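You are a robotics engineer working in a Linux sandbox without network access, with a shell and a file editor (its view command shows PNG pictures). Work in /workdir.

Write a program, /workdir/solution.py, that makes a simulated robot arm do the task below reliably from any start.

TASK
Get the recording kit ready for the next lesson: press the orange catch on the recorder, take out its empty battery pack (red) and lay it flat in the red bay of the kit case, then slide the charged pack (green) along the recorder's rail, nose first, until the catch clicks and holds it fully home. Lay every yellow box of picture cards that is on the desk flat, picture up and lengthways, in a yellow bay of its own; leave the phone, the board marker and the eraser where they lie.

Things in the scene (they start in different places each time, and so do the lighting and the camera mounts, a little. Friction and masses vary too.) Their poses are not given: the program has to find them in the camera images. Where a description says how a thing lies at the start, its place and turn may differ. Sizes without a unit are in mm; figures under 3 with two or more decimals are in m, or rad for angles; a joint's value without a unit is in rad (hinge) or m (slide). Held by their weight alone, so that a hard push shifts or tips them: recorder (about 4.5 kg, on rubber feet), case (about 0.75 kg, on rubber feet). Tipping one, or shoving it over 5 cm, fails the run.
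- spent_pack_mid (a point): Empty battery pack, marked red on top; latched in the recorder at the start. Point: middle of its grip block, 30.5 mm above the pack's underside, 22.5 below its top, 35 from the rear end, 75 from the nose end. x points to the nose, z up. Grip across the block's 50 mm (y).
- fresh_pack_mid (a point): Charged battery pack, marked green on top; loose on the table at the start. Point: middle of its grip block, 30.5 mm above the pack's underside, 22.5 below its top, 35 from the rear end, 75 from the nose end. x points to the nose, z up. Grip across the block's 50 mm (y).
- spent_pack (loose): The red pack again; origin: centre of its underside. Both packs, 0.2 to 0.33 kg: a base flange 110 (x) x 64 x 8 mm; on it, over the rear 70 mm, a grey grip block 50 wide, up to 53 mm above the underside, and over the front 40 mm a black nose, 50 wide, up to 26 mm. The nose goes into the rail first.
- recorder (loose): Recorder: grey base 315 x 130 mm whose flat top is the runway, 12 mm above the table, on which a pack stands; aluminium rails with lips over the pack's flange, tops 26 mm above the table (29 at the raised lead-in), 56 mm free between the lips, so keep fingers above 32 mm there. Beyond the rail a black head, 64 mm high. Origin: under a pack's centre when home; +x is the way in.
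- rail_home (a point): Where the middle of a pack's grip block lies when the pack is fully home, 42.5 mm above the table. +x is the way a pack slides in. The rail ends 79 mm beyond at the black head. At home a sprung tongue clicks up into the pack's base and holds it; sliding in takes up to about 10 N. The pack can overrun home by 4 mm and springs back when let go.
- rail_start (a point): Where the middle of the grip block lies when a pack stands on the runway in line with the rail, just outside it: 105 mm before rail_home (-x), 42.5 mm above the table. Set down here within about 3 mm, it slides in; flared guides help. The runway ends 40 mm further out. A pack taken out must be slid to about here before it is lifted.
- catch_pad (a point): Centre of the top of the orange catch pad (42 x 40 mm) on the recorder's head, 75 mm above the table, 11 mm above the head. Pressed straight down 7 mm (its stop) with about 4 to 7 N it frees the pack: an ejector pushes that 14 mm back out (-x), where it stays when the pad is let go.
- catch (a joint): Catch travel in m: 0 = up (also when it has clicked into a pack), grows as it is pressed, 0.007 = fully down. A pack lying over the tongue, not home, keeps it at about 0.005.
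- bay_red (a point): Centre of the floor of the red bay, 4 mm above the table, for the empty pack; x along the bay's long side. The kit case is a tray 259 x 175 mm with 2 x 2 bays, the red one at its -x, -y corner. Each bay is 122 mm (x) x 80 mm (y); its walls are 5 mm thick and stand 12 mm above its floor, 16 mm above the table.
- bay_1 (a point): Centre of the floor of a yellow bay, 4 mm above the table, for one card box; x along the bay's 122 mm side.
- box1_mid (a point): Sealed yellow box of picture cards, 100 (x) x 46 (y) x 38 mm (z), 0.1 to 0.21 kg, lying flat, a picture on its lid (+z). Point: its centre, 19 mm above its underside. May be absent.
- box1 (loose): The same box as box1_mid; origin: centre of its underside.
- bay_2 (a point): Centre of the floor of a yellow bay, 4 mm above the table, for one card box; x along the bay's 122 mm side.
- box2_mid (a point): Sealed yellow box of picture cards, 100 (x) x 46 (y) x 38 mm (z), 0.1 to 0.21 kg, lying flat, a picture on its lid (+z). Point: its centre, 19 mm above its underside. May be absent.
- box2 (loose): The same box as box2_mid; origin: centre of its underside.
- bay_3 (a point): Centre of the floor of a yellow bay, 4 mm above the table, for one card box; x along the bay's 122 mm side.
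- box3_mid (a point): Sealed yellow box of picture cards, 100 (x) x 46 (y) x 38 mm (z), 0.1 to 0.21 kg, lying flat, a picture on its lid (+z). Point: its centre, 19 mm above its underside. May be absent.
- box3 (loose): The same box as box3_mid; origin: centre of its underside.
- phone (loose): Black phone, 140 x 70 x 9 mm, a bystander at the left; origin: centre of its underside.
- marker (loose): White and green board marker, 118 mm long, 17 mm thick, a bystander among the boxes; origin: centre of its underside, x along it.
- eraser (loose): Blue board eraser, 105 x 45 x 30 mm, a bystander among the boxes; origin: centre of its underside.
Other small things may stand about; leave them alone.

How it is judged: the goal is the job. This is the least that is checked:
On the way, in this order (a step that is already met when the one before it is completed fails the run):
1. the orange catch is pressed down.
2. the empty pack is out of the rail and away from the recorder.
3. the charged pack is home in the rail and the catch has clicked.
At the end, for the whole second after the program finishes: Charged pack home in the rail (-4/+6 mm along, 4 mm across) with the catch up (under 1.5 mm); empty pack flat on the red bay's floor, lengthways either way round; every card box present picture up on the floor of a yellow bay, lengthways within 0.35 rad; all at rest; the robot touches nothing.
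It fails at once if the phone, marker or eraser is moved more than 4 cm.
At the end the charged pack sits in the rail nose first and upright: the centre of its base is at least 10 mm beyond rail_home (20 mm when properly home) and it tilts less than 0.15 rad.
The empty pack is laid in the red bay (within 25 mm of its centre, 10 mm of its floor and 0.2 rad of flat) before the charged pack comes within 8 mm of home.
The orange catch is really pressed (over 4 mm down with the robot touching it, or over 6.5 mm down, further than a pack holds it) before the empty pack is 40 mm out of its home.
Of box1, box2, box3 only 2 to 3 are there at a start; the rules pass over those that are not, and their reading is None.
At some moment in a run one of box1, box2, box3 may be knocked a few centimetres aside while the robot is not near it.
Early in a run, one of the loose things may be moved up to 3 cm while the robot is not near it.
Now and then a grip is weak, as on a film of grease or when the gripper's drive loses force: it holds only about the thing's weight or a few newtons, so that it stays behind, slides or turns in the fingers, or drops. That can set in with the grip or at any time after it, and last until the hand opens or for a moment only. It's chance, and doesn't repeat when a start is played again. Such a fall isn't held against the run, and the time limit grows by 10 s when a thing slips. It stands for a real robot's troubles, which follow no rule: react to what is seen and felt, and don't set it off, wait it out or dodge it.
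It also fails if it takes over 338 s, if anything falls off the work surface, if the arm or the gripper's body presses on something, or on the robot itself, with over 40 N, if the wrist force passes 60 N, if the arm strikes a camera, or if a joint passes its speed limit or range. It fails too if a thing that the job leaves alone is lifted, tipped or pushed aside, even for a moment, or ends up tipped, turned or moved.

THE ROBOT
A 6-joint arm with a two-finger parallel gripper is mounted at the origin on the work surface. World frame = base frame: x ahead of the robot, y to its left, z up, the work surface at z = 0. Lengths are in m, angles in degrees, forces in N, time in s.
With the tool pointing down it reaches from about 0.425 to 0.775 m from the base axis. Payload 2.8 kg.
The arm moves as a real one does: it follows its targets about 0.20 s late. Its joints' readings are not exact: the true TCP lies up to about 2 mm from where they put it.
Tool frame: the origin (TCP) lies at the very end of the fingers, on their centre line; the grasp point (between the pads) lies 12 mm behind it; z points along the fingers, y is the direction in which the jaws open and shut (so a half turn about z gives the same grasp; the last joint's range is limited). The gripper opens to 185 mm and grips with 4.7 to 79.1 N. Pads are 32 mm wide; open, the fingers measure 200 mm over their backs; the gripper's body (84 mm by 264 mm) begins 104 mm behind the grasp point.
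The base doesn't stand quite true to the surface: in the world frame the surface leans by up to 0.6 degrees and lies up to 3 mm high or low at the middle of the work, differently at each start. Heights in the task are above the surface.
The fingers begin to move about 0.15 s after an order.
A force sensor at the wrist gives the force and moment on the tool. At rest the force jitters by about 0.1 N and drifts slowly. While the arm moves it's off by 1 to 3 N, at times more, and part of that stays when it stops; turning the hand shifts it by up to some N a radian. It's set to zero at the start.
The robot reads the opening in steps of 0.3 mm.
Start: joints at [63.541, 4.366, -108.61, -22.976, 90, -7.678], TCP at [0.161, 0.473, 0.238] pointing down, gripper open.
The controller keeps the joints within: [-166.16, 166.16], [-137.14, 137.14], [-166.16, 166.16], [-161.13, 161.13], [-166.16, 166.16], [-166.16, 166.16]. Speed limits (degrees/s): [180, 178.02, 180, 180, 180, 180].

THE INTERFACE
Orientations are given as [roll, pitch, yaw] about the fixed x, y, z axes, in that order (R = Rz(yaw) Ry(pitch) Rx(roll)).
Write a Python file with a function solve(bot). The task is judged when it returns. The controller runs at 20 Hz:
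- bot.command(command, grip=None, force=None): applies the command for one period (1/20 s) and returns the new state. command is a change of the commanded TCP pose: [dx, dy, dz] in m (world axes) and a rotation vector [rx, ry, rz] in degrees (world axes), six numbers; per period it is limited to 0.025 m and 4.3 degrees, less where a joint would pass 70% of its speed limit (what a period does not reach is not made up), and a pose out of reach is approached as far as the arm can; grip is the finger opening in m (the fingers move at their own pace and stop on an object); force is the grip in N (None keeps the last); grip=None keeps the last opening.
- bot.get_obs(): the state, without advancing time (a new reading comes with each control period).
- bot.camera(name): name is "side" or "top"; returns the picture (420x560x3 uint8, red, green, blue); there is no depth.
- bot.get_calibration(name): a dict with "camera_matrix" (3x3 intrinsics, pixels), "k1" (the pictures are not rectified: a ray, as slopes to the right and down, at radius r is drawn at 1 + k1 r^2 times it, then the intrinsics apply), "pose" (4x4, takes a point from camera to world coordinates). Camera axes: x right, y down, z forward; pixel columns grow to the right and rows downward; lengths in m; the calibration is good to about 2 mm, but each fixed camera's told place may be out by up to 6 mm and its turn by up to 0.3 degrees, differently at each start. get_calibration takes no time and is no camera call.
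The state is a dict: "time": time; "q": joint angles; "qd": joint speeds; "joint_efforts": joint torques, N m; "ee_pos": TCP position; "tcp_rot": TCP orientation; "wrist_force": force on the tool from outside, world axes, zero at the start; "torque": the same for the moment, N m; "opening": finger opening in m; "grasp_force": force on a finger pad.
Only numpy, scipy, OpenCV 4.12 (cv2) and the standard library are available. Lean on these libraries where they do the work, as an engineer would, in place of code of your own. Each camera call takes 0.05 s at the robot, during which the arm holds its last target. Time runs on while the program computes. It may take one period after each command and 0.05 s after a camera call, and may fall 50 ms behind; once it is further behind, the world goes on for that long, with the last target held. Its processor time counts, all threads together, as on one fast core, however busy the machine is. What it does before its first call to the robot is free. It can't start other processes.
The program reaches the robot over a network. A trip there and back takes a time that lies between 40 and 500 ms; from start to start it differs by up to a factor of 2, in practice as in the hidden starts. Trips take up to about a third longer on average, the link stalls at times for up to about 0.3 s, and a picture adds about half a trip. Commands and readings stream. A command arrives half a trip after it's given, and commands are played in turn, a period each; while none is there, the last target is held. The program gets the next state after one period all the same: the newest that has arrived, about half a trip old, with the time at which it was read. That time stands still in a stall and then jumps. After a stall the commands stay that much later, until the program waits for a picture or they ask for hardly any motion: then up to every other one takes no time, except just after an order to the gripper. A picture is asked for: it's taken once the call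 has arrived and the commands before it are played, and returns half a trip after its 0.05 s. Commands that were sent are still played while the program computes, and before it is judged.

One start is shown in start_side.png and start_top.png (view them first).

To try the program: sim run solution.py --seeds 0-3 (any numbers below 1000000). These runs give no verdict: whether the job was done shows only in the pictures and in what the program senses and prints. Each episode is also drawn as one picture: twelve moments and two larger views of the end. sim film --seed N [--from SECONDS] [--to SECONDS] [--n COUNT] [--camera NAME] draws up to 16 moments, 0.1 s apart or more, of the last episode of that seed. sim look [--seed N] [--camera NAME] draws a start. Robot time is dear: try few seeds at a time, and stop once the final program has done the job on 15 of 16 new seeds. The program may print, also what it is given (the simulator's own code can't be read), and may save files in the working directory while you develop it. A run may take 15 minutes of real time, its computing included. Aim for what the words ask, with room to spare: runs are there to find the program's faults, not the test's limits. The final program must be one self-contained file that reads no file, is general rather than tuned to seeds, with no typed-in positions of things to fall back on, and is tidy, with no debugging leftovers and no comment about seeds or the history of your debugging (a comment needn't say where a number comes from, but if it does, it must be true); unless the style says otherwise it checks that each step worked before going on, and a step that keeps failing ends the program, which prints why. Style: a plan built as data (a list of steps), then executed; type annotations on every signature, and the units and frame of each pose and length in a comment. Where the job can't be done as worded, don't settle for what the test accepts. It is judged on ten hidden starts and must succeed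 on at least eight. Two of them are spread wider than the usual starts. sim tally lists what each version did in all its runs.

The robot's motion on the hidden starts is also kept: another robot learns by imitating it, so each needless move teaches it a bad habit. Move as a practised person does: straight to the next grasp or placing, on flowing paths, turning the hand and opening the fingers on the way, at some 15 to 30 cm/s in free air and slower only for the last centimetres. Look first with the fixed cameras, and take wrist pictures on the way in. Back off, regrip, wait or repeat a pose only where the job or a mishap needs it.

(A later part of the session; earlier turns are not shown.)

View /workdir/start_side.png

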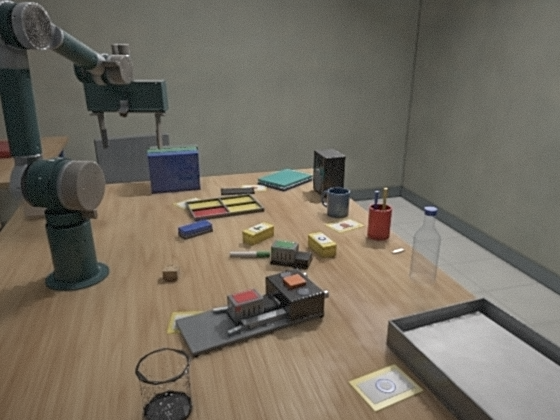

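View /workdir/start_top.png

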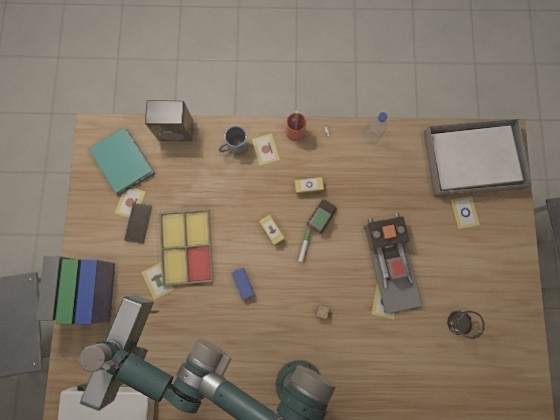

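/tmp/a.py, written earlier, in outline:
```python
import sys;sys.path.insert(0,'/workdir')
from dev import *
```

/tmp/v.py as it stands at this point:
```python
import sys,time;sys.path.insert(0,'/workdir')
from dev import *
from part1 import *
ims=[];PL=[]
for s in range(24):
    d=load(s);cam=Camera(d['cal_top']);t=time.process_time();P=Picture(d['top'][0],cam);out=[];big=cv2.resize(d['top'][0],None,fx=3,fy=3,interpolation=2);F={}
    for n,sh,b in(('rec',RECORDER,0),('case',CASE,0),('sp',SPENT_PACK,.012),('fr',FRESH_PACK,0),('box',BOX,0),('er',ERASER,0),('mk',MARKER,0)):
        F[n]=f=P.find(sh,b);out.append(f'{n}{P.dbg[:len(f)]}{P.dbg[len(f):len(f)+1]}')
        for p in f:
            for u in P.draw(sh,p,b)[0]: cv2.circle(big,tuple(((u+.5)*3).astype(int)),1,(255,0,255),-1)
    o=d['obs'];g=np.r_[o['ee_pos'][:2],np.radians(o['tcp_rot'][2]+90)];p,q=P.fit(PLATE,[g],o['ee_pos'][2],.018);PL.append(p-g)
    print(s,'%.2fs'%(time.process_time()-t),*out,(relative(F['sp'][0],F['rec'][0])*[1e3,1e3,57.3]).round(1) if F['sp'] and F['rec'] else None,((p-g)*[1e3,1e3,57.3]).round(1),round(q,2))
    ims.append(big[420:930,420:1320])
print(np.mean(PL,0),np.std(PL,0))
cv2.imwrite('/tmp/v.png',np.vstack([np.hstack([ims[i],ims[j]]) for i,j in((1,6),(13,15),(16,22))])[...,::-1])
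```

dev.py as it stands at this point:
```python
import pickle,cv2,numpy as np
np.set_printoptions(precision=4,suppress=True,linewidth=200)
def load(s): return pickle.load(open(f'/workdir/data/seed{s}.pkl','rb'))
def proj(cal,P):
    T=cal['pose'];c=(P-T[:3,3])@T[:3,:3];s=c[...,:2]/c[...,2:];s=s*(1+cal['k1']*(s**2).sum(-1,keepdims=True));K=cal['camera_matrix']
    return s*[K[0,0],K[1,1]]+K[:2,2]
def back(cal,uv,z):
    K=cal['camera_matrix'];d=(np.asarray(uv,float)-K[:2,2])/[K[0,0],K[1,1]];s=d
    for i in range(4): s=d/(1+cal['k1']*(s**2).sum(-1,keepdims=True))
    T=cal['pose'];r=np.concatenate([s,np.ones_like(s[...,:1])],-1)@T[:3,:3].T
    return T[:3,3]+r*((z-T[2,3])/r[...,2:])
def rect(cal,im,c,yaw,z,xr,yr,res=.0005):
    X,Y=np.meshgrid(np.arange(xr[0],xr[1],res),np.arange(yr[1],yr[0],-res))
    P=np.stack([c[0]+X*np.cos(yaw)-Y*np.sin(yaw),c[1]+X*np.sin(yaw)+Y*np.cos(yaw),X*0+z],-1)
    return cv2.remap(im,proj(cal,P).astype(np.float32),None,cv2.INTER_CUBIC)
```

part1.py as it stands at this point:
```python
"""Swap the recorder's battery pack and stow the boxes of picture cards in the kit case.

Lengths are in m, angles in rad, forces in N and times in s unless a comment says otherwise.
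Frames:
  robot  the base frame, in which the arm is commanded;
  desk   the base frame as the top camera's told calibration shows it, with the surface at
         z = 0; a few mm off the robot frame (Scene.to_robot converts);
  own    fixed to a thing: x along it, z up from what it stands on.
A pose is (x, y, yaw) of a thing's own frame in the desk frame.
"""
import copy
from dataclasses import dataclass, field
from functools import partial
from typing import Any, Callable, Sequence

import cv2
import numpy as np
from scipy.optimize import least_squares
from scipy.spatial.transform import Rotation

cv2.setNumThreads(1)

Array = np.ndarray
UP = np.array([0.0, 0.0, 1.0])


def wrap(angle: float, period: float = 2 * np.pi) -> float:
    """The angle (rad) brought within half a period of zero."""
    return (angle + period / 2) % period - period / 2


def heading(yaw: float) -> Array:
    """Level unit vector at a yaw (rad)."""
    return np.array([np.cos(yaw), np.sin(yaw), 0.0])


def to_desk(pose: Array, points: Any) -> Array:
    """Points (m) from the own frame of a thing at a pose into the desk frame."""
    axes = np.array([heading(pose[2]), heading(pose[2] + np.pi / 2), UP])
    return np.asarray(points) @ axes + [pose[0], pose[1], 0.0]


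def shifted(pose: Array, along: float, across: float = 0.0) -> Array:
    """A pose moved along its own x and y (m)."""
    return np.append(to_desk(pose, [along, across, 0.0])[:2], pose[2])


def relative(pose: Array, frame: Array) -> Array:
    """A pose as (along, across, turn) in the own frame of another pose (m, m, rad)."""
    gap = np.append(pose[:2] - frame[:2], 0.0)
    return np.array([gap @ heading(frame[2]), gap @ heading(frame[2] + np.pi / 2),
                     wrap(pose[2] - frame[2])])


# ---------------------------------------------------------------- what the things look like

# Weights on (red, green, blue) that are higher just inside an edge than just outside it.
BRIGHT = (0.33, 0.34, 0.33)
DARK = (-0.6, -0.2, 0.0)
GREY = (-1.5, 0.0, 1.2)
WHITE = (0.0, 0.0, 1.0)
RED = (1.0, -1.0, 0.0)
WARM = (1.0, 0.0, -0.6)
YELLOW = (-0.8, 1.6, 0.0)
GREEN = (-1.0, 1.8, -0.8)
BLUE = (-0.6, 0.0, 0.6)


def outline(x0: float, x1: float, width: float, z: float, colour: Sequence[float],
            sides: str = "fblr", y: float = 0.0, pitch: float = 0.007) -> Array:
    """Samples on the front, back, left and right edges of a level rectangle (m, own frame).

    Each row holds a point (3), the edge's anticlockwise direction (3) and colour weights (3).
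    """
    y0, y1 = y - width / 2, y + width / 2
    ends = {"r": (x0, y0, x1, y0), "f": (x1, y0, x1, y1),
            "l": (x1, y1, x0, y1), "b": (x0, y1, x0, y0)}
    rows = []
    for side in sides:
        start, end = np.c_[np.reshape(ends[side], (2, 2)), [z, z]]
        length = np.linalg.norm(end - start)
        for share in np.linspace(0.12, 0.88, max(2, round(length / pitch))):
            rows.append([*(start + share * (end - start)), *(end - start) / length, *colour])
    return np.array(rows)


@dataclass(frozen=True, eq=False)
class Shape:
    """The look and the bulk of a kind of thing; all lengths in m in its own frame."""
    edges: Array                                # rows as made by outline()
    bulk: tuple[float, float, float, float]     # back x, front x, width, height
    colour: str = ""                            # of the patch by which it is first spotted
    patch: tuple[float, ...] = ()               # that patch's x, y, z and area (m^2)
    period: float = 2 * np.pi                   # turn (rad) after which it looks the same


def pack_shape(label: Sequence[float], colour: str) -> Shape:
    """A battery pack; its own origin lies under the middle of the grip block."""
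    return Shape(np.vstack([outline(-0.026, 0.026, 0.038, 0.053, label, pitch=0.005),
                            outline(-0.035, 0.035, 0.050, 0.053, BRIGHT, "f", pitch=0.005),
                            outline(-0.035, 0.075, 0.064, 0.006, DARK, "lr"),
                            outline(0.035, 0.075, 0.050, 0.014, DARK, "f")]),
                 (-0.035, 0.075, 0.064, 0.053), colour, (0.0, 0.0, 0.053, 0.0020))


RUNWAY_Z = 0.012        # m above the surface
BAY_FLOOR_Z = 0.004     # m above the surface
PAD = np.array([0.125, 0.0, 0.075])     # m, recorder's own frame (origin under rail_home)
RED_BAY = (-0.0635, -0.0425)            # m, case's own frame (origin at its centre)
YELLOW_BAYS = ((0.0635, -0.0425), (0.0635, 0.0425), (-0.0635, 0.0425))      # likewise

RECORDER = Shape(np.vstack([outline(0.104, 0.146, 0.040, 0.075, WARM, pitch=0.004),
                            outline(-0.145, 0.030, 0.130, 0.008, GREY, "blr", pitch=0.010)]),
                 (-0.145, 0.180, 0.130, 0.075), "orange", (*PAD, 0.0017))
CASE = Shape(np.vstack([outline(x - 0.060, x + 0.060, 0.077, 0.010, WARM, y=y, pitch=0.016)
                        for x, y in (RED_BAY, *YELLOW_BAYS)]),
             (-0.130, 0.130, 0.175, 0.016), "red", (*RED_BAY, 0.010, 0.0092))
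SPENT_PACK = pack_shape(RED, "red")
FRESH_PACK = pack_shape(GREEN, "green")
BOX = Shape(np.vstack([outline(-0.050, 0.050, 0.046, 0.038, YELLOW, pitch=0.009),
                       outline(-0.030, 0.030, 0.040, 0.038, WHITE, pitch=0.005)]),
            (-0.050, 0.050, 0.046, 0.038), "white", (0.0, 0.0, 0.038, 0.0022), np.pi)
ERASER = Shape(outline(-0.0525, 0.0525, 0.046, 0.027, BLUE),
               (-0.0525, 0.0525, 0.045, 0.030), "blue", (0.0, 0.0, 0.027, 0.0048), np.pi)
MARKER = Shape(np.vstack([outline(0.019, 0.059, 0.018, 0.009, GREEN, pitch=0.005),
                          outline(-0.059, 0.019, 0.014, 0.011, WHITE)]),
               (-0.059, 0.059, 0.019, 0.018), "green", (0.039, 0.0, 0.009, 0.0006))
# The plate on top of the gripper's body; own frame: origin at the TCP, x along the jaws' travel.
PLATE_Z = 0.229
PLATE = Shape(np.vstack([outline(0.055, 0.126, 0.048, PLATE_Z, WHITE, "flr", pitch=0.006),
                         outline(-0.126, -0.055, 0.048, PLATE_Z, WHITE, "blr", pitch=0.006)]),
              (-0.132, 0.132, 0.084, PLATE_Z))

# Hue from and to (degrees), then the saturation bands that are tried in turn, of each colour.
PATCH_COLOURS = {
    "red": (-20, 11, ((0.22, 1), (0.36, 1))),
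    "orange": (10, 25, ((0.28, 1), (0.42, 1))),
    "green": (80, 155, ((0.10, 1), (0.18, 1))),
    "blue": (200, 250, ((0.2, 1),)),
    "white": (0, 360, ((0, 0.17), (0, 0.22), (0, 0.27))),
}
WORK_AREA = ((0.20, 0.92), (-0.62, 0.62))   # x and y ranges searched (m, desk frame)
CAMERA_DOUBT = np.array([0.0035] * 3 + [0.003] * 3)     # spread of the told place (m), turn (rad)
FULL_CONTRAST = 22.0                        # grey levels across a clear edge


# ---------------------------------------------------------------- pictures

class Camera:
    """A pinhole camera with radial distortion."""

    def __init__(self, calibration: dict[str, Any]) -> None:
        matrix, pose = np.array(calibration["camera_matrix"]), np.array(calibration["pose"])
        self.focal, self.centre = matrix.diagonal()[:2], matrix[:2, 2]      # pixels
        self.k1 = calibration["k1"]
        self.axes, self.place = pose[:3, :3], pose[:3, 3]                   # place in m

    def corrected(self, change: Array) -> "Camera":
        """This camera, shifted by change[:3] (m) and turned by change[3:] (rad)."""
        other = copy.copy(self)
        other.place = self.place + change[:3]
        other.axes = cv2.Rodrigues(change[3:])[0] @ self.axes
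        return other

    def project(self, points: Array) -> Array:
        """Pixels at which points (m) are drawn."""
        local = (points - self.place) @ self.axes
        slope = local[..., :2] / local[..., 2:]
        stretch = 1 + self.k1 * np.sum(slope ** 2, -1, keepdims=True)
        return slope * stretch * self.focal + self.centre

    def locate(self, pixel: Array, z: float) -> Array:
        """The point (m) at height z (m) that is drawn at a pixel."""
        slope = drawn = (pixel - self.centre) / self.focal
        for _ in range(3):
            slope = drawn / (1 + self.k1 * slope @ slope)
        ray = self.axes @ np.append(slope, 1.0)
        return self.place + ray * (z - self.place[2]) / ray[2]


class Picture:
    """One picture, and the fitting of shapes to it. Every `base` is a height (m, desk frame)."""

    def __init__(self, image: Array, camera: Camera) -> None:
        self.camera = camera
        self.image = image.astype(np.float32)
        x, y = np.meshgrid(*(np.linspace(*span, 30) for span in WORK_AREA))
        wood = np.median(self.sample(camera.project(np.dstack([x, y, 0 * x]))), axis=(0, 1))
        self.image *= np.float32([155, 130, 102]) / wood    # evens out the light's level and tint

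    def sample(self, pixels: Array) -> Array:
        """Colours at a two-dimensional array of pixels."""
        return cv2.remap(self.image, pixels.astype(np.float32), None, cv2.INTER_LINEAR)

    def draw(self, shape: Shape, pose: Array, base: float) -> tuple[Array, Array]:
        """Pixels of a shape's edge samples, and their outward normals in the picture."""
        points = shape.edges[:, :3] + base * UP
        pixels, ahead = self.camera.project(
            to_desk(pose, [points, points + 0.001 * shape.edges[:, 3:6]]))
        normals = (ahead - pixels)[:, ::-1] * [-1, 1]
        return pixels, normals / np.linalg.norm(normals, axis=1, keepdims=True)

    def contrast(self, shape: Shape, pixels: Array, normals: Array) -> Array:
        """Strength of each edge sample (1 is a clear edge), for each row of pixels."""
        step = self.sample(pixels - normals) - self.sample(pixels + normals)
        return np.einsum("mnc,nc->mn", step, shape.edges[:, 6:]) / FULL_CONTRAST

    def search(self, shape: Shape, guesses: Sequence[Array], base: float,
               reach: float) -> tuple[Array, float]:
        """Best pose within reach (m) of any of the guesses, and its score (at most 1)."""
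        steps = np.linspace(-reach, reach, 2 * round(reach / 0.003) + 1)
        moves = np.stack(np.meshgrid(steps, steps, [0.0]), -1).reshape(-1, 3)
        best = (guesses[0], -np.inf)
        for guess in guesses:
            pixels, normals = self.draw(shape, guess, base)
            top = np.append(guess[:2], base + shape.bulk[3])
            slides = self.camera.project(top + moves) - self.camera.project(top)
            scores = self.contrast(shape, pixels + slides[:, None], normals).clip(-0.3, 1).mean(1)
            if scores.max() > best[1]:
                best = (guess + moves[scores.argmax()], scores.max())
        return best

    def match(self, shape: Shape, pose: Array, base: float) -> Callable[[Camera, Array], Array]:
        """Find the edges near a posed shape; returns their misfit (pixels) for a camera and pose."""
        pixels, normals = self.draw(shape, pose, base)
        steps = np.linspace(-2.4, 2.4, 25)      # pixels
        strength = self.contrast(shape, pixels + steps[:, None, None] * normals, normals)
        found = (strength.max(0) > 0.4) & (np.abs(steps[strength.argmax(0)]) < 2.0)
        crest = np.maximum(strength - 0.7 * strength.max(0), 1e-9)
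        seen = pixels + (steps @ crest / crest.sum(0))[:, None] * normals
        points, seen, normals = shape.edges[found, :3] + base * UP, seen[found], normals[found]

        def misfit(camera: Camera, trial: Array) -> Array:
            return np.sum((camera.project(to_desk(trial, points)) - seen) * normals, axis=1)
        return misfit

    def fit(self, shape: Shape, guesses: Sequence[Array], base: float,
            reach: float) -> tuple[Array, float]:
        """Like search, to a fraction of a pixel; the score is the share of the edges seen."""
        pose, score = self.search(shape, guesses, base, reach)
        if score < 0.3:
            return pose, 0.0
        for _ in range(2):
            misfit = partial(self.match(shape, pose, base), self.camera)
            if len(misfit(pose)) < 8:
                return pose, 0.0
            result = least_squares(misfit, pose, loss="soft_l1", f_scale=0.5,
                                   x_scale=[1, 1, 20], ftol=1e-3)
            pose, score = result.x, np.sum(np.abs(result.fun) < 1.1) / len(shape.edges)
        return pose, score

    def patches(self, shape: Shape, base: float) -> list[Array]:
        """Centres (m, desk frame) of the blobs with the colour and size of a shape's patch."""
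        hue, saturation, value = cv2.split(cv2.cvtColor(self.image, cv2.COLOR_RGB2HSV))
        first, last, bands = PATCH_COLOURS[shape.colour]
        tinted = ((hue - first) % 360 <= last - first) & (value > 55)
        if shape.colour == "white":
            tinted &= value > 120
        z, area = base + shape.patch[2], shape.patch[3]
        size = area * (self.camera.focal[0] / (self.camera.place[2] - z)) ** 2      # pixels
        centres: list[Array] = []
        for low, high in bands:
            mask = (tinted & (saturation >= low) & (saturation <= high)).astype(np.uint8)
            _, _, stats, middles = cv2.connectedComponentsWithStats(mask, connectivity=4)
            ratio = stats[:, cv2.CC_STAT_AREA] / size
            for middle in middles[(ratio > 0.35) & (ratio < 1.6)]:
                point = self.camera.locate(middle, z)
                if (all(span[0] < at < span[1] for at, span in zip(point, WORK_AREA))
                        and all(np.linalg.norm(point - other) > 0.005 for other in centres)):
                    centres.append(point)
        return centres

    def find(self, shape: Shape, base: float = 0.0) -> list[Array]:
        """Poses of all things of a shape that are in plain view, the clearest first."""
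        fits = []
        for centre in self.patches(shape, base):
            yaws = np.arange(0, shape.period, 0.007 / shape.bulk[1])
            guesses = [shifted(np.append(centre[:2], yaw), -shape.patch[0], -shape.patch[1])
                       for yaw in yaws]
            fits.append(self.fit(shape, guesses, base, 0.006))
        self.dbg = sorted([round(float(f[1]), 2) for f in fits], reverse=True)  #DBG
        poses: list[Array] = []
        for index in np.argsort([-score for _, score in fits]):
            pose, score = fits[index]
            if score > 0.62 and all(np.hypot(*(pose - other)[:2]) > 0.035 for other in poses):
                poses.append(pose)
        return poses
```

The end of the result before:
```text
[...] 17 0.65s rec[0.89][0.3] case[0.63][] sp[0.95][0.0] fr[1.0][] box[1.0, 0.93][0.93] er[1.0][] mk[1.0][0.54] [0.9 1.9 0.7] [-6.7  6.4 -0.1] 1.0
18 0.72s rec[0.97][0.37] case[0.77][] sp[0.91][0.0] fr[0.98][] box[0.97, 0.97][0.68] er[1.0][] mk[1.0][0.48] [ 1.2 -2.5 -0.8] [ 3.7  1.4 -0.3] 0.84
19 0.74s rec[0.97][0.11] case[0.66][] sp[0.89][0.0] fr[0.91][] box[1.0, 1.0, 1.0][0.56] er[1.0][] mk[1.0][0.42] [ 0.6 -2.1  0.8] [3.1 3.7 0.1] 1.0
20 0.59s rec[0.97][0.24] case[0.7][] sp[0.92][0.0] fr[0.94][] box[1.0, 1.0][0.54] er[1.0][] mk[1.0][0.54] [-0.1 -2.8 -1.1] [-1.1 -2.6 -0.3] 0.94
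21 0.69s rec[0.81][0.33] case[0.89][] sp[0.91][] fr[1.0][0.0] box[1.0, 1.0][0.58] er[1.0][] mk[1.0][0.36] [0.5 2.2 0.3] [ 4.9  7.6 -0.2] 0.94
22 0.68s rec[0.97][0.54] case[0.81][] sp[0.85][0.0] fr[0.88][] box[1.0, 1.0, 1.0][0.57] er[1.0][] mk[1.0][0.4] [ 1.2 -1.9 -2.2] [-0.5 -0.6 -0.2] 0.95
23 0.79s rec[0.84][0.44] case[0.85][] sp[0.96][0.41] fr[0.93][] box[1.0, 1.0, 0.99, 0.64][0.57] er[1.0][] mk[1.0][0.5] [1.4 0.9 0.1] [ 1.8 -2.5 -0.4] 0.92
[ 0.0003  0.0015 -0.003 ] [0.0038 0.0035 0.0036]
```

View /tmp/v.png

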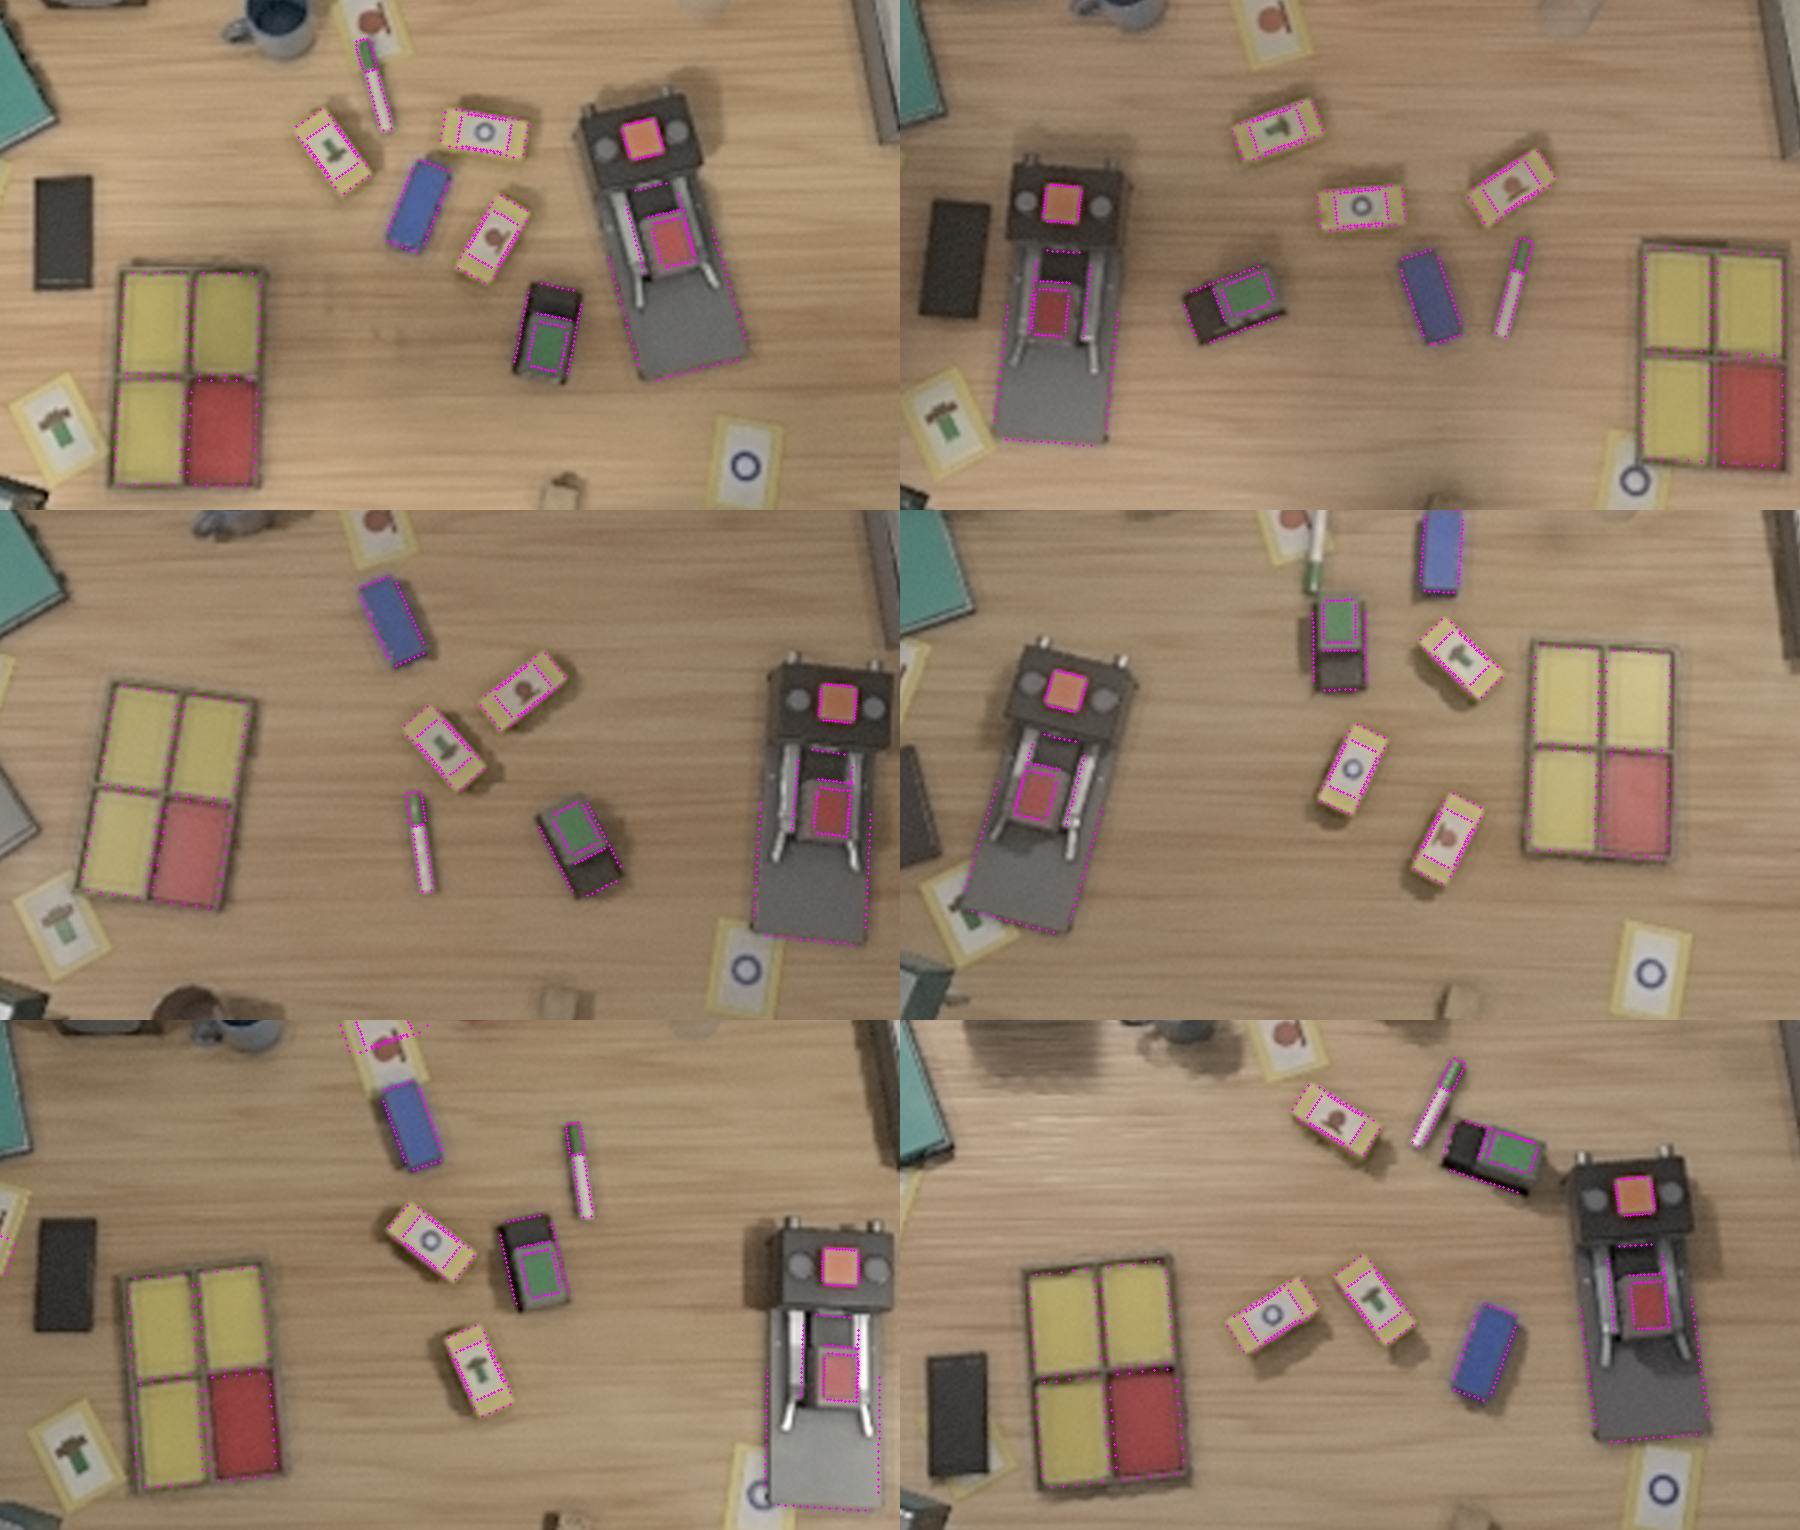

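```bash
cd /workdir; python3 - <<'E'
s=open('part1.py').read()
def R(a,b):
    global s
    assert a in s,a
    s=s.replace(a,b)
R('''y: float = 0.0, pitch: float = 0.007) -> Array:''','''y: float = 0.0, pitch: float = 0.007,
            screened: bool = False) -> Array:''')
R('''    Each row holds a point (3), the edge's anticlockwise direction (3) and colour weights (3).
''','''    Each row holds a point (3), the edge's anticlockwise direction (3), colour weights (3) and
    whether the thing itself screens the edge from a camera on its other side (1).
''')
R('''            rows.append([*(start + share * (end - start)), *(end - start) / length, *colour])''','''            rows.append([*(start + share * (end - start)), *(end - start) / length,
                         *colour, screened])''')
R('shape.edges[:, 6:])','shape.edges[:, 6:9])')
R('''outline(-0.035, 0.075, 0.064, 0.006, DARK, "lr"),''','''outline(-0.040, 0.040, 0.064, 0.004, DARK, "lr", screened=True),
                            outline(0.040, 0.075, 0.064, 0.004, DARK, "lr"),''')
R('''outline(x - 0.060, x + 0.060, 0.077, 0.010, WARM, y=y, pitch=0.016)''','''outline(x - 0.059, x + 0.059, 0.075, 0.010, FLOOR, y=y, pitch=0.016)''')
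R('YELLOW = (','FLOOR = (1.0, 0.0, 0.0)\nYELLOW = (')
R('''        crest = np''','''        outward = np.cross(shape.edges[:, 3:6], UP)[:, :2]
        facing = outward @ relative(self.camera.place, pose)[:2] > -0.03
        found &= facing | (shape.edges[:, 9] == 0)
        crest = np''')
R('(80, 155','(68, 155')
R('''    period: float''','''    spots: tuple[tuple[str, float, float], ...] = ()    # colour, x and y at the patch's height
    period: float''')
R('''(0.0, 0.0, 0.038, 0.0022), np.pi)''','''(0.0, 0.0, 0.038, 0.0022),
            tuple((colour, sign * x, y) for colour, x in (("yellow", 0.041), ("white", 0.021))
                  for sign in (-1, 1) for y in (-0.011, 0.0, 0.011)), np.pi)''')
R('0.0048), np.pi','0.0048), (), np.pi')
R('''    "white": (0,''','''    "yellow": (39, 62, ((0.24, 1),)),
    "white": (0,''')
R('''level and tint
''','''level and tint
        self.hsv = cv2.split(cv2.cvtColor(self.image, cv2.COLOR_RGB2HSV))
''')
R('''= cv2.split(cv2.cvtColor(self.image, cv2.COLOR_RGB2HSV))
        first''','''= self.hsv
        first''')
R('''        self.hsv = cv2.split(cv2.cvtColor(self.image, cv2.COLOR_RGB2HSV))
''','''        self.hsv = cv2.split(cv2.cvtColor(self.image, cv2.COLOR_RGB2HSV))
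        self.hsv[0][self.hsv[0] > 300] -= 360               # keeps the reds together
''')
R('''((hue - first) % 360 <= last - first) &''','''(hue >= first) & (hue <= last) &''')
R('"white": (0, 360','"white": (-60, 300')
R('''    def find(''','''    def colours_agree(self, shape: Shape, pose: Array, base: float) -> bool:
        """Whether nearly all of a posed shape's spots have their colour."""
        wrong = 0
        for colour, x, y in shape.spots:
            pixel = self.camera.project(to_desk(pose, [x, y, base + shape.patch[2]]))
            hue, saturation = (cv2.getRectSubPix(layer, (1, 1), tuple(pixel)).item()
                               for layer in self.hsv[:2])
            first, last, bands = PATCH_COLOURS[colour]
            wrong += not (first <= hue <= last and bands[0][0] <= saturation <= bands[-1][1])
        return wrong <= 0.2 * len(shape.spots)

    def find(''')
R('''        if score < 0.3:''','''        if score < 0.4 or not self.colours_agree(shape, pose, base):''')
open('part1.py','w').write(s)
E
cat >> /tmp/v.py <<'E'
LAB=Shape(outline(-0.026, 0.026, 0.038, 0.053, RED, pitch=0.005),SPENT_PACK.bulk);LG=Shape(outline(-0.026, 0.026, 0.038, 0.053, GREEN, pitch=0.005),SPENT_PACK.bulk)
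for s in range(24):
    d=load(s);P=Picture(d['top'][0],Camera(d['cal_top']));r=P.find(RECORDER)[0];g=P.find(FRESH_PACK)[0];S=Picture(d['side'][0],Camera(d['cal_side']));k=[1e3,1e3,57.3]
    print(s,r.round(2),(relative(P.fit(LAB,[r],.012,.003)[0],r)*k).round(1),(relative(P.fit(LG,[g],0,.003)[0],g)*k).round(1),(relative(S.fit(FRESH_PACK,[g],0,.024)[0],g)*k).round(1),(relative(S.fit(RECORDER,[r],0,.024)[0],r)*k).round(1))
E
python3 /tmp/v.py
```

```text
0 0.53s rec[0.89][0.42] case[0.75][] sp[0.81][0.0] fr[0.87][] box[1.0, 1.0][0.0] er[1.0][] mk[1.0][0.52] [1.  1.8 1.3] [ 4.8  3.9 -0.2] 1.0
1 0.59s rec[0.94][0.33] case[0.91][0.0] sp[0.82][0.0] fr[0.87][] box[1.0, 1.0, 0.97][0.49] er[1.0][] mk[0.98][0.52] [ 1.1 -1.5 -2.1] [-5.2  9.  -0.1] 0.98
2 0.48s rec[0.8][0.0] case[][0.56] sp[0.81][0.0] fr[0.87][] box[1.0, 1.0, 0.96][0.0] er[1.0][] mk[1.0][0.58] [0.7 2.4 1. ] [6.1 2.2 0.2] 0.97
3 0.56s rec[0.88][0.0] case[0.92][] sp[0.78][0.0] fr[0.87][0.0] box[1.0, 1.0, 1.0][0.4] er[1.0][] mk[1.0][0.54] [ 1.1 -0.6 -2.8] [ 0.8 -2.7  0.1] 0.95
4 0.53s rec[1.0][0.29] case[0.86][0.0] sp[0.81][0.0] fr[0.84][0.0] box[1.0, 0.93][0.53] er[1.0][] mk[1.0][0.52] [0.1 1.3 1.6] [ 0.4 -0.3 -0.5] 0.89
5 0.53s rec[0.91][0.47] case[0.86][] sp[0.84][0.0] fr[0.87][] box[1.0, 0.99][0.99] er[1.0][] mk[1.0][0.54] [ 0.6 -0.5 -2.6] [ 1.1  1.3 -0.3] 1.0
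6 0.49s rec[1.0][0.0] case[0.86][] sp[0.81][0.0] fr[0.87][0.0] box[1.0, 0.96, 0.93][0.36] er[1.0][] mk[1.0][0.44] [0.9 1.6 0.8] [-3.5 -2.8 -0.1] 0.94
7 0.49s rec[0.92][0.51] case[0.95][] sp[0.75][0.0] fr[0.87][] box[1.0, 1.0, 1.0][0.46] er[1.0][] mk[1.0][0.58] [ 1.5 -1.3  1.9] [-2.2 -3.3  0.1] 0.98
8 0.56s rec[0.99][0.46] case[0.91][] sp[0.79][0.0] fr[0.87][0.0] box[1.0, 1.0][0.38] er[1.0][] mk[0.98][0.52] [ 1.  -0.3  1.4] [ 1.7 -0.5 -0.7] 0.92
9 0.46s rec[0.87][0.0] case[0.95][] sp[0.76][0.0] fr[0.87][] box[1.0, 1.0][0.0] er[1.0][] mk[1.0][0.54] [ 0.8  1.  -3.7] [ 7.4  3.6 -0.1] 1.0
10 0.54s rec[0.99][0.35] case[0.79][] sp[0.82][0.0] fr[0.87][] box[1.0, 1.0][0.94] er[1.0][] mk[1.0][0.48] [1.1 1.7 0.8] [ 0.4  1.2 -0.3] 1.0
11 0.50s rec[1.0][0.0] case[0.77][] sp[0.86][0.0] fr[0.84][0.0] box[1.0, 1.0, 1.0][0.35] er[1.0][] mk[1.0][0.0] [0.3 0.8 0.6] [-6.4 -0.7 -0.2] 0.75
12 0.50s rec[0.78][0.0] case[0.75][] sp[0.72][0.0] fr[0.81][] box[1.0, 1.0, 0.9][0.4] er[1.0][] mk[1.0][0.0] [ 0.5 -2.7 -2.6] [ 1.6  3.7 -0.3] 0.94
13 0.43s rec[0.88][0.0] case[1.0][] sp[0.79][0.0] fr[0.85][] box[1.0, 1.0][1.0] er[1.0][] mk[1.0][0.42] [ 0.7 -1.8 -2. ] [3.4 4.  0.1] 0.98
14 0.68s rec[0.89][0.0] case[0.85][] sp[0.8][0.0] fr[0.87][0.0] box[1.0, 1.0][0.49] er[1.0][] mk[1.0][0.5] [ 0.6 -2.  -1.7] [-4.2  5.1 -0. ] 0.89
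15 0.48s rec[0.76][0.43] case[0.97][] sp[0.71][0.0] fr[0.92][] box[1.0, 1.0, 1.0][0.49] er[1.0][] mk[0.98][0.48] [0.9 1.3 1. ] [-1.5  3.6 -0.1] 0.94
16 0.54s rec[0.82][0.0] case[0.76][0.0] sp[0.73][0.0] fr[0.87][0.0] box[1.0, 1.0][0.5] er[1.0][] mk[1.0][0.46] [ 0.4 -2.3 -1.4] [-2.2 -4.1 -0.2] 1.0
17 0.46s rec[0.89][0.3] case[0.77][] sp[0.85][0.0] fr[0.87][] box[1.0, 0.93][0.93] er[1.0][] mk[1.0][0.52] [0.9 1.7 1.5] [-6.7  6.4 -0.1] 1.0
18 0.50s rec[0.97][0.37] case[0.77][] sp[0.8][0.0] fr[0.87][] box[0.97][0.97] er[1.0][] mk[1.0][0.52] [ 1.2 -1.8 -1.4] [ 3.7  1.4 -0.3] 0.84
19 0.51s rec[0.97][0.11] case[0.78][] sp[0.78][0.0] fr[0.81][] box[1.0, 1.0, 1.0][0.56] er[1.0][] mk[1.0][0.0] [ 0.6 -2.2 -1.2] [3.1 3.7 0.1] 1.0
20 0.41s rec[0.97][0.0] case[0.81][] sp[0.8][0.0] fr[0.81][] box[1.0, 1.0][0.46] er[1.0][] mk[1.0][0.5] [-0.1 -1.5 -1.5] [-1.1 -2.6 -0.3] 0.94
21 0.52s rec[0.81][0.0] case[0.91][] sp[0.76][] fr[0.87][0.0] box[1.0, 1.0][0.0] er[1.0][] mk[1.0][0.0] [ 0.5  2.2 -0.5] [ 4.9  7.6 -0.2] 0.94
22 0.50s rec[0.97][0.54] case[0.93][] sp[0.75][0.0] fr[0.86][] box[1.0, 1.0, 1.0][0.0] er[1.0][] mk[1.0][0.0] [ 1.3 -1.1 -1.9] [-0.5 -0.6 -0.2] 0.95
23 0.41s rec[0.84][0.44] case[0.9][] sp[0.8][0.0] fr[0.87][] box[1.0, 1.0, 0.99][0.0] er[1.0][] mk[1.0][0.5] [1.4 1.  0.9] [ 1.8 -2.5 -0.4] 0.92
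[ 0.0003  0.0015 -0.003 ] [0.0038 0.0035 0.0036]
0 [0.54 0.24 6.04] [ 1.2  1.1 -0.3] [-0.6 -0.2  0.3] [2.8 4.7 1.9] [-5.5 -7.5  1.3]
1 [ 0.53 -0.2   0.23] [ 1.6 -0.9  0.1] [-0.  -0.3 -0.3] [  9.3 -19.   -4.3] [ -2.7 -27.5   0.3]
2 [0.55 0.26 6.09] [ 0.8  1.6 -0.8] [-0.2 -0.4  1.3] [-4.1  1.7 -2.4] [-4.9 -2.4  2.8]
3 [ 0.44 -0.26  0.05] [ 0.8 -0.2 -0.2] [-0.3  0.3 -0.4] [12.3 -8.2  1.2] [ -4.4 -15.7   1.6]
4 [0.46 0.37 6.07] [ 0.4  0.5 -0.9] [-0.  -0.1  0.3] [ 5.2  3.2 -7. ] [-1.9 -4.3  1.2]
5 [ 0.51 -0.3   6.18] [ 0.9  0.1 -0.2] [-0.2 -0.2  0.6] [ 4.7 -0.7  0.8] [  1.1 -10.4   1.9]
6 [0.46 0.37 6.22] [ 0.8  0.7 -0. ] [-0.1 -0.4  1.2] [ 12.2 -10.4   2.6] [6.2 6.1 1. ]
7 [ 0.51 -0.23  6.15] [ 1.5 -0.5  0.3] [ 0.1 -0.1 -1.5] [-7.2 -4.2  0.5] [-5.1 -7.8  3.5]
8 [0.48 0.2  0.13] [ 1.1 -0.8  0.8] [-0.4  0.2 -0.7] [ 9.1  6.2 -0.5] [ -5.6 -22.1   0.7]
9 [ 0.51 -0.25  0.16] [ 1.2  1.8 -1.3] [-0.6  0.  -0.7] [13.7 -6.  -1.6] [-12.8  -2.4   0.4]
10 [0.45 0.37 6.1 ] [ 1.2  1.  -0.5] [-0.5  0.4 -0.1] [ -7.  -12.5   3.3] [-3.6 14.4  3.1]
11 [0.46 0.2  6.05] [ 0.4 -0.1  0.4] [-0.2 -0.  -2. ] [-4.2  8.1 -0.4] [ 7.1 -3.7  1.9]
12 [ 0.53 -0.26  6.11] [ 1.  -1.5  0.6] [-0.4 -0.1 -0.3] [0.4 9.9 1.4] [-6.6 -6.3  1.8]
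13 [ 0.46 -0.39  6.17] [ 0.9 -0.7  0. ] [-0.2  0.4 -1.5] [ 6.1 -2.6  0.8] [-8.2 -7.3  0.7]
14 [ 0.45 -0.3   0.18] [ 0.5 -1.   1.2] [ 0.  -0.3 -0.8] [-8.4 -3.4  0.9] [ -4.4 -13.9   2. ]
15 [0.47 0.42 6.05] [ 0.9  0.5 -0. ] [-0.7  0.2  0. ] [ 3.2 16.8  3.6] [  3.4 -26.9   2. ]
16 [ 0.41 -0.39  6.2 ] [ 1.1 -1.5  0.1] [-0.1 -0.3 -0.4] [ 9.1  8.9 -2.4] [4.5 4.  2.3]
17 [0.47 0.32 6.22] [ 1.   0.9 -0.2] [-0.   0.5  0.6] [ 2.4 -8.3  3.3] [ 4.7 -4.   0.4]
18 [ 0.43 -0.34  6.07] [ 1.3 -0.7  0.1] [0.  0.3 1.7] [15.6  6.6  0.4] [-0.2 -1.6  3. ]
19 [ 0.5  -0.2   6.06] [ 1.1 -1.5  0.9] [-0.3  0.   0.5] [0.4 7.5 0.2] [ -1.8 -19.1   1.6]
20 [ 0.41 -0.31  0.01] [-0.  -0.5  0.3] [ 0.1 -0.  -1.9] [ 0.5  2.2 -2.2] [-0.4 -2.   2.4]
21 [0.52 0.35 6.08] [ 0.5  1.3 -2.5] [-0.3 -0.2  0.7] [-13.3  -4.9   0.3] [ -6.9 -25.9  -0. ]
22 [ 0.48 -0.28  0.08] [ 1.3 -0.4  0.3] [-0.2 -0.3  0. ] [6.  1.3 0.9] [ 1.4  6.5 -1.3]
23 [0.46 0.23 6.08] [ 1.3  0.1 -0.3] [ 0.  -0.4  0.2] [3.  7.8 1.2] [ -9.7 -11.3   2.2]
```

```bash
cd /workdir; python3 - <<'E'
s=open('part1.py').read()
def R(a,b):
    global s
    assert a in s,a
    s=s.replace(a,b)
R('''        self.image *= np.float32([155, 130, 102]) / wood    # evens out the light's level and tint''','''        self.image *= 130 / wood.mean()                     # evens out the light's level''')
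R('0.130, 0.008, GREY','0.130, 0.004, GREY')
R('''            tuple((colour''','''            tuple((colour''')
open('part1.py','w').write(s)
E
python3 /tmp/v.py | head -24 | cut -c1-135
cat > /tmp/c.py <<'E'
import sys,time;sys.path.insert(0,'/workdir')
from dev import *
from part1 import *
Ps=[Picture(d['top'][0],Camera(d['cal_top'])) for d in map(load,range(24))]
mk=lambda l,w,c,z=.01:Shape(np.vstack([outline(x-l,x+l,w,z,c,y=y,pitch=.016) for x,y in (RED_BAY,*YELLOW_BAYS)]),CASE.bulk,'red',CASE.patch)
G=[(P.find(CASE) or P.find(mk(.06,.077,(2,0,-1.))))[0] for P in Ps]
for c in [(1,0,0),(2,0,0),(2,0,-.8),(2,0,-1.4)]:
  for l,w in [(.058,.074),(.059,.076),(.06,.078),(.061,.08)]:
    f=[P.fit(mk(l,w,c),[g],0,.003) for P,g in zip(Ps,G)];q=[a[1] for a in f];e=np.array([a[0]-g for a,g in zip(f,G)])*[1e3,1e3,57];print(c,l,w,np.min(q).round(2),np.mean(q).round(2),abs(e).max(0).round(1))
E
python3 /tmp/c.py
```

```text
0 0.37s rec[0.85][0.4] case[0.76][] sp[0.81][] fr[0.87][] box[1.0, 1.0][0.0] er[1.0][] mk[1.0][0.5] [0.9 1.3 1.5] [ 4.8  3.9 -0.2] 1.0
1 0.43s rec[0.94][0.39] case[0.91][] sp[0.82][0.0] fr[0.87][0.41] box[1.0, 1.0, 0.97][0.47] er[1.0][] mk[0.96][0.54] [ 1.  -1.  -2.3] [
2 0.48s rec[0.76][0.0] case[][0.53] sp[0.8][0.0] fr[0.87][] box[1.0, 1.0, 0.96][0.0] er[1.0][] mk[1.0][0.56] [0.7 2.  1.2] [6.1 2.2 0.2
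3 0.44s rec[0.88][0.0] case[0.92][] sp[0.79][0.0] fr[0.87][] box[1.0, 1.0, 1.0][1.0] er[1.0][] mk[1.0][0.54] [ 1.   0.  -3.2] [ 0.8 -2.
4 0.42s rec[1.0][0.26] case[0.9][0.0] sp[0.81][] fr[0.84][] box[1.0, 0.93][0.53] er[1.0][] mk[1.0][0.58] [0.2 0.8 1.7] [ 0.4 -0.3 -0.5]
5 0.51s rec[0.92][0.46] case[0.86][] sp[0.84][0.0] fr[0.87][0.0] box[1.0, 0.99][0.0] er[1.0][] mk[1.0][0.58] [ 0.4  0.2 -3. ] [ 1.1  1.
6 0.51s rec[1.0][0.0] case[0.86][] sp[0.82][0.0] fr[0.87][0.0] box[1.0, 0.96, 0.96][0.93] er[1.0][] mk[1.0][0.4] [0.9 1.1 1. ] [-3.5 -2
7 0.46s rec[0.94][0.93] case[0.95][] sp[0.75][0.0] fr[0.87][] box[1.0, 1.0, 1.0][0.42] er[1.0][] mk[1.0][0.6] [ 1.4 -0.9  1.7] [-2.2 -3
8 0.68s rec[0.98][0.48] case[0.91][] sp[0.79][0.0] fr[0.87][0.0] box[1.0, 1.0][0.38] er[1.0][] mk[0.98][0.52] [ 1.  -0.4  1.5] [ 1.7 -0
9 0.45s rec[0.85][0.0] case[0.95][] sp[0.76][0.0] fr[0.87][] box[1.0, 1.0][0.0] er[1.0][] mk[1.0][0.58] [ 0.8  1.8 -4. ] [ 7.4  3.6 -0.
10 0.42s rec[0.98][0.47] case[0.79][] sp[0.82][0.0] fr[0.87][] box[1.0, 1.0][0.94] er[1.0][] mk[1.0][0.48] [1.1 1.1 1. ] [ 0.4  1.2 -0.
11 0.50s rec[1.0][0.0] case[0.78][] sp[0.86][0.0] fr[0.84][0.0] box[1.0, 1.0, 1.0][0.0] er[1.0][] mk[1.0][0.0] [0.3 0.4 1. ] [-6.4 -0.7
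12 0.36s rec[0.8][0.0] case[0.76][] sp[0.73][0.0] fr[0.82][] box[1.0, 1.0, 0.9][0.9] er[1.0][] mk[1.0][0.0] [ 0.4 -2.4 -3.1] [ 1.6  3.7
13 0.43s rec[0.88][0.0] case[1.0][] sp[0.79][0.0] fr[0.85][] box[1.0, 1.0][0.0] er[1.0][] mk[1.0][0.46] [ 0.7 -1.1 -2.4] [3.4 4.  0.1] 
14 0.85s rec[0.89][0.37] case[0.85][0.0] sp[0.81][0.0] fr[0.87][0.0] box[1.0, 1.0][1.0] er[1.0][] mk[1.0][0.5] [ 0.4 -1.3 -1.9] [-4.2  
15 0.70s rec[0.75][0.49] case[0.97][] sp[0.74][0.0] fr[0.92][] box[1.0, 1.0, 1.0][0.49] er[1.0][] mk[0.98][0.5] [0.9 0.8 0.9] [-1.5  3.
16 0.69s rec[0.82][0.0] case[0.76][] sp[0.76][0.0] fr[0.87][0.0] box[1.0, 1.0][1.0] er[1.0][] mk[1.0][0.46] [ 0.3 -2.1 -1.6] [-2.2 -4.1
17 0.67s rec[0.88][0.35] case[0.77][] sp[0.85][0.0] fr[0.87][] box[1.0, 0.93][0.35] er[1.0][] mk[1.0][0.54] [0.9 1.3 1.7] [-6.7  6.4 -0
18 0.53s rec[0.94][0.35] case[0.77][] sp[0.8][0.0] fr[0.87][0.0] box[0.97, 0.97][0.57] er[1.0][] mk[1.0][0.52] [ 1.1 -1.3 -1.7] [ 3.7  
19 0.52s rec[0.96][0.11] case[0.78][] sp[0.78][0.0] fr[0.81][] box[1.0, 1.0, 1.0][1.0] er[1.0][] mk[1.0][0.0] [ 0.5 -1.7 -1.4] [3.1 3.7
20 0.39s rec[0.94][0.0] case[0.81][] sp[0.8][0.0] fr[0.81][] box[1.0, 1.0][0.0] er[1.0][] mk[1.0][0.54] [-0.2 -0.9 -1.7] [-1.1 -2.6 -0.
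21 0.43s rec[0.8][0.0] case[0.91][] sp[0.78][0.0] fr[0.87][] box[1.0, 1.0][0.0] er[1.0][] mk[1.0][0.34] [ 0.6  1.7 -0.4] [ 4.9  7.6 -0.
22 0.37s rec[0.98][0.0] case[0.93][] sp[0.75][0.0] fr[0.86][] box[1.0, 1.0, 1.0][0.0] er[1.0][] mk[1.0][0.0] [ 1.2 -0.6 -2.2] [-0.5 -0.
23 0.47s rec[0.83][0.83] case[0.9][] sp[0.8][0.0] fr[0.87][] box[1.0, 1.0, 0.99][0.56] er[1.0][] mk[1.0][0.52] [1.4 0.9 1. ] [ 1.8 -2.5
(1, 0, 0) 0.058 0.074 0.7 0.89 [0.8 3.5 0.6]
(1, 0, 0) 0.059 0.076 0.62 0.84 [0.4 2.1 0.3]
(1, 0, 0) 0.06 0.078 0.62 0.79 [3.2 3.3 0.5]
(1, 0, 0) 0.061 0.08 0.5 0.72 [5.8 4.4 0.7]
(2, 0, 0) 0.058 0.074 0.69 0.89 [0.8 3.2 0.5]
(2, 0, 0) 0.059 0.076 0.62 0.84 [0.4 2.1 0.3]
(2, 0, 0) 0.06 0.078 0.62 0.78 [3.2 3.3 0.5]
(2, 0, 0) 0.061 0.08 0.5 0.73 [5.8 4.  0.7]
(2, 0, -0.8) 0.058 0.074 0.7 0.9 [0.9 3.8 1.1]
(2, 0, -0.8) 0.059 0.076 0.62 0.83 [0.7 1.7 0.3]
(2, 0, -0.8) 0.06 0.078 0.6 0.77 [4.  2.6 0.6]
(2, 0, -0.8) 0.061 0.08 0.48 0.68 [6.  4.1 0.9]
(2, 0, -1.4) 0.058 0.074 0.74 0.92 [1.6 4.2 1.4]
(2, 0, -1.4) 0.059 0.076 0.6 0.82 [1.7 2.1 0.8]
(2, 0, -1.4) 0.06 0.078 0.53 0.73 [1.8 2.6 0.6]
(2, 0, -1.4) 0.061 0.08 0.47 0.6 [4.6 4.4 1.2]
```

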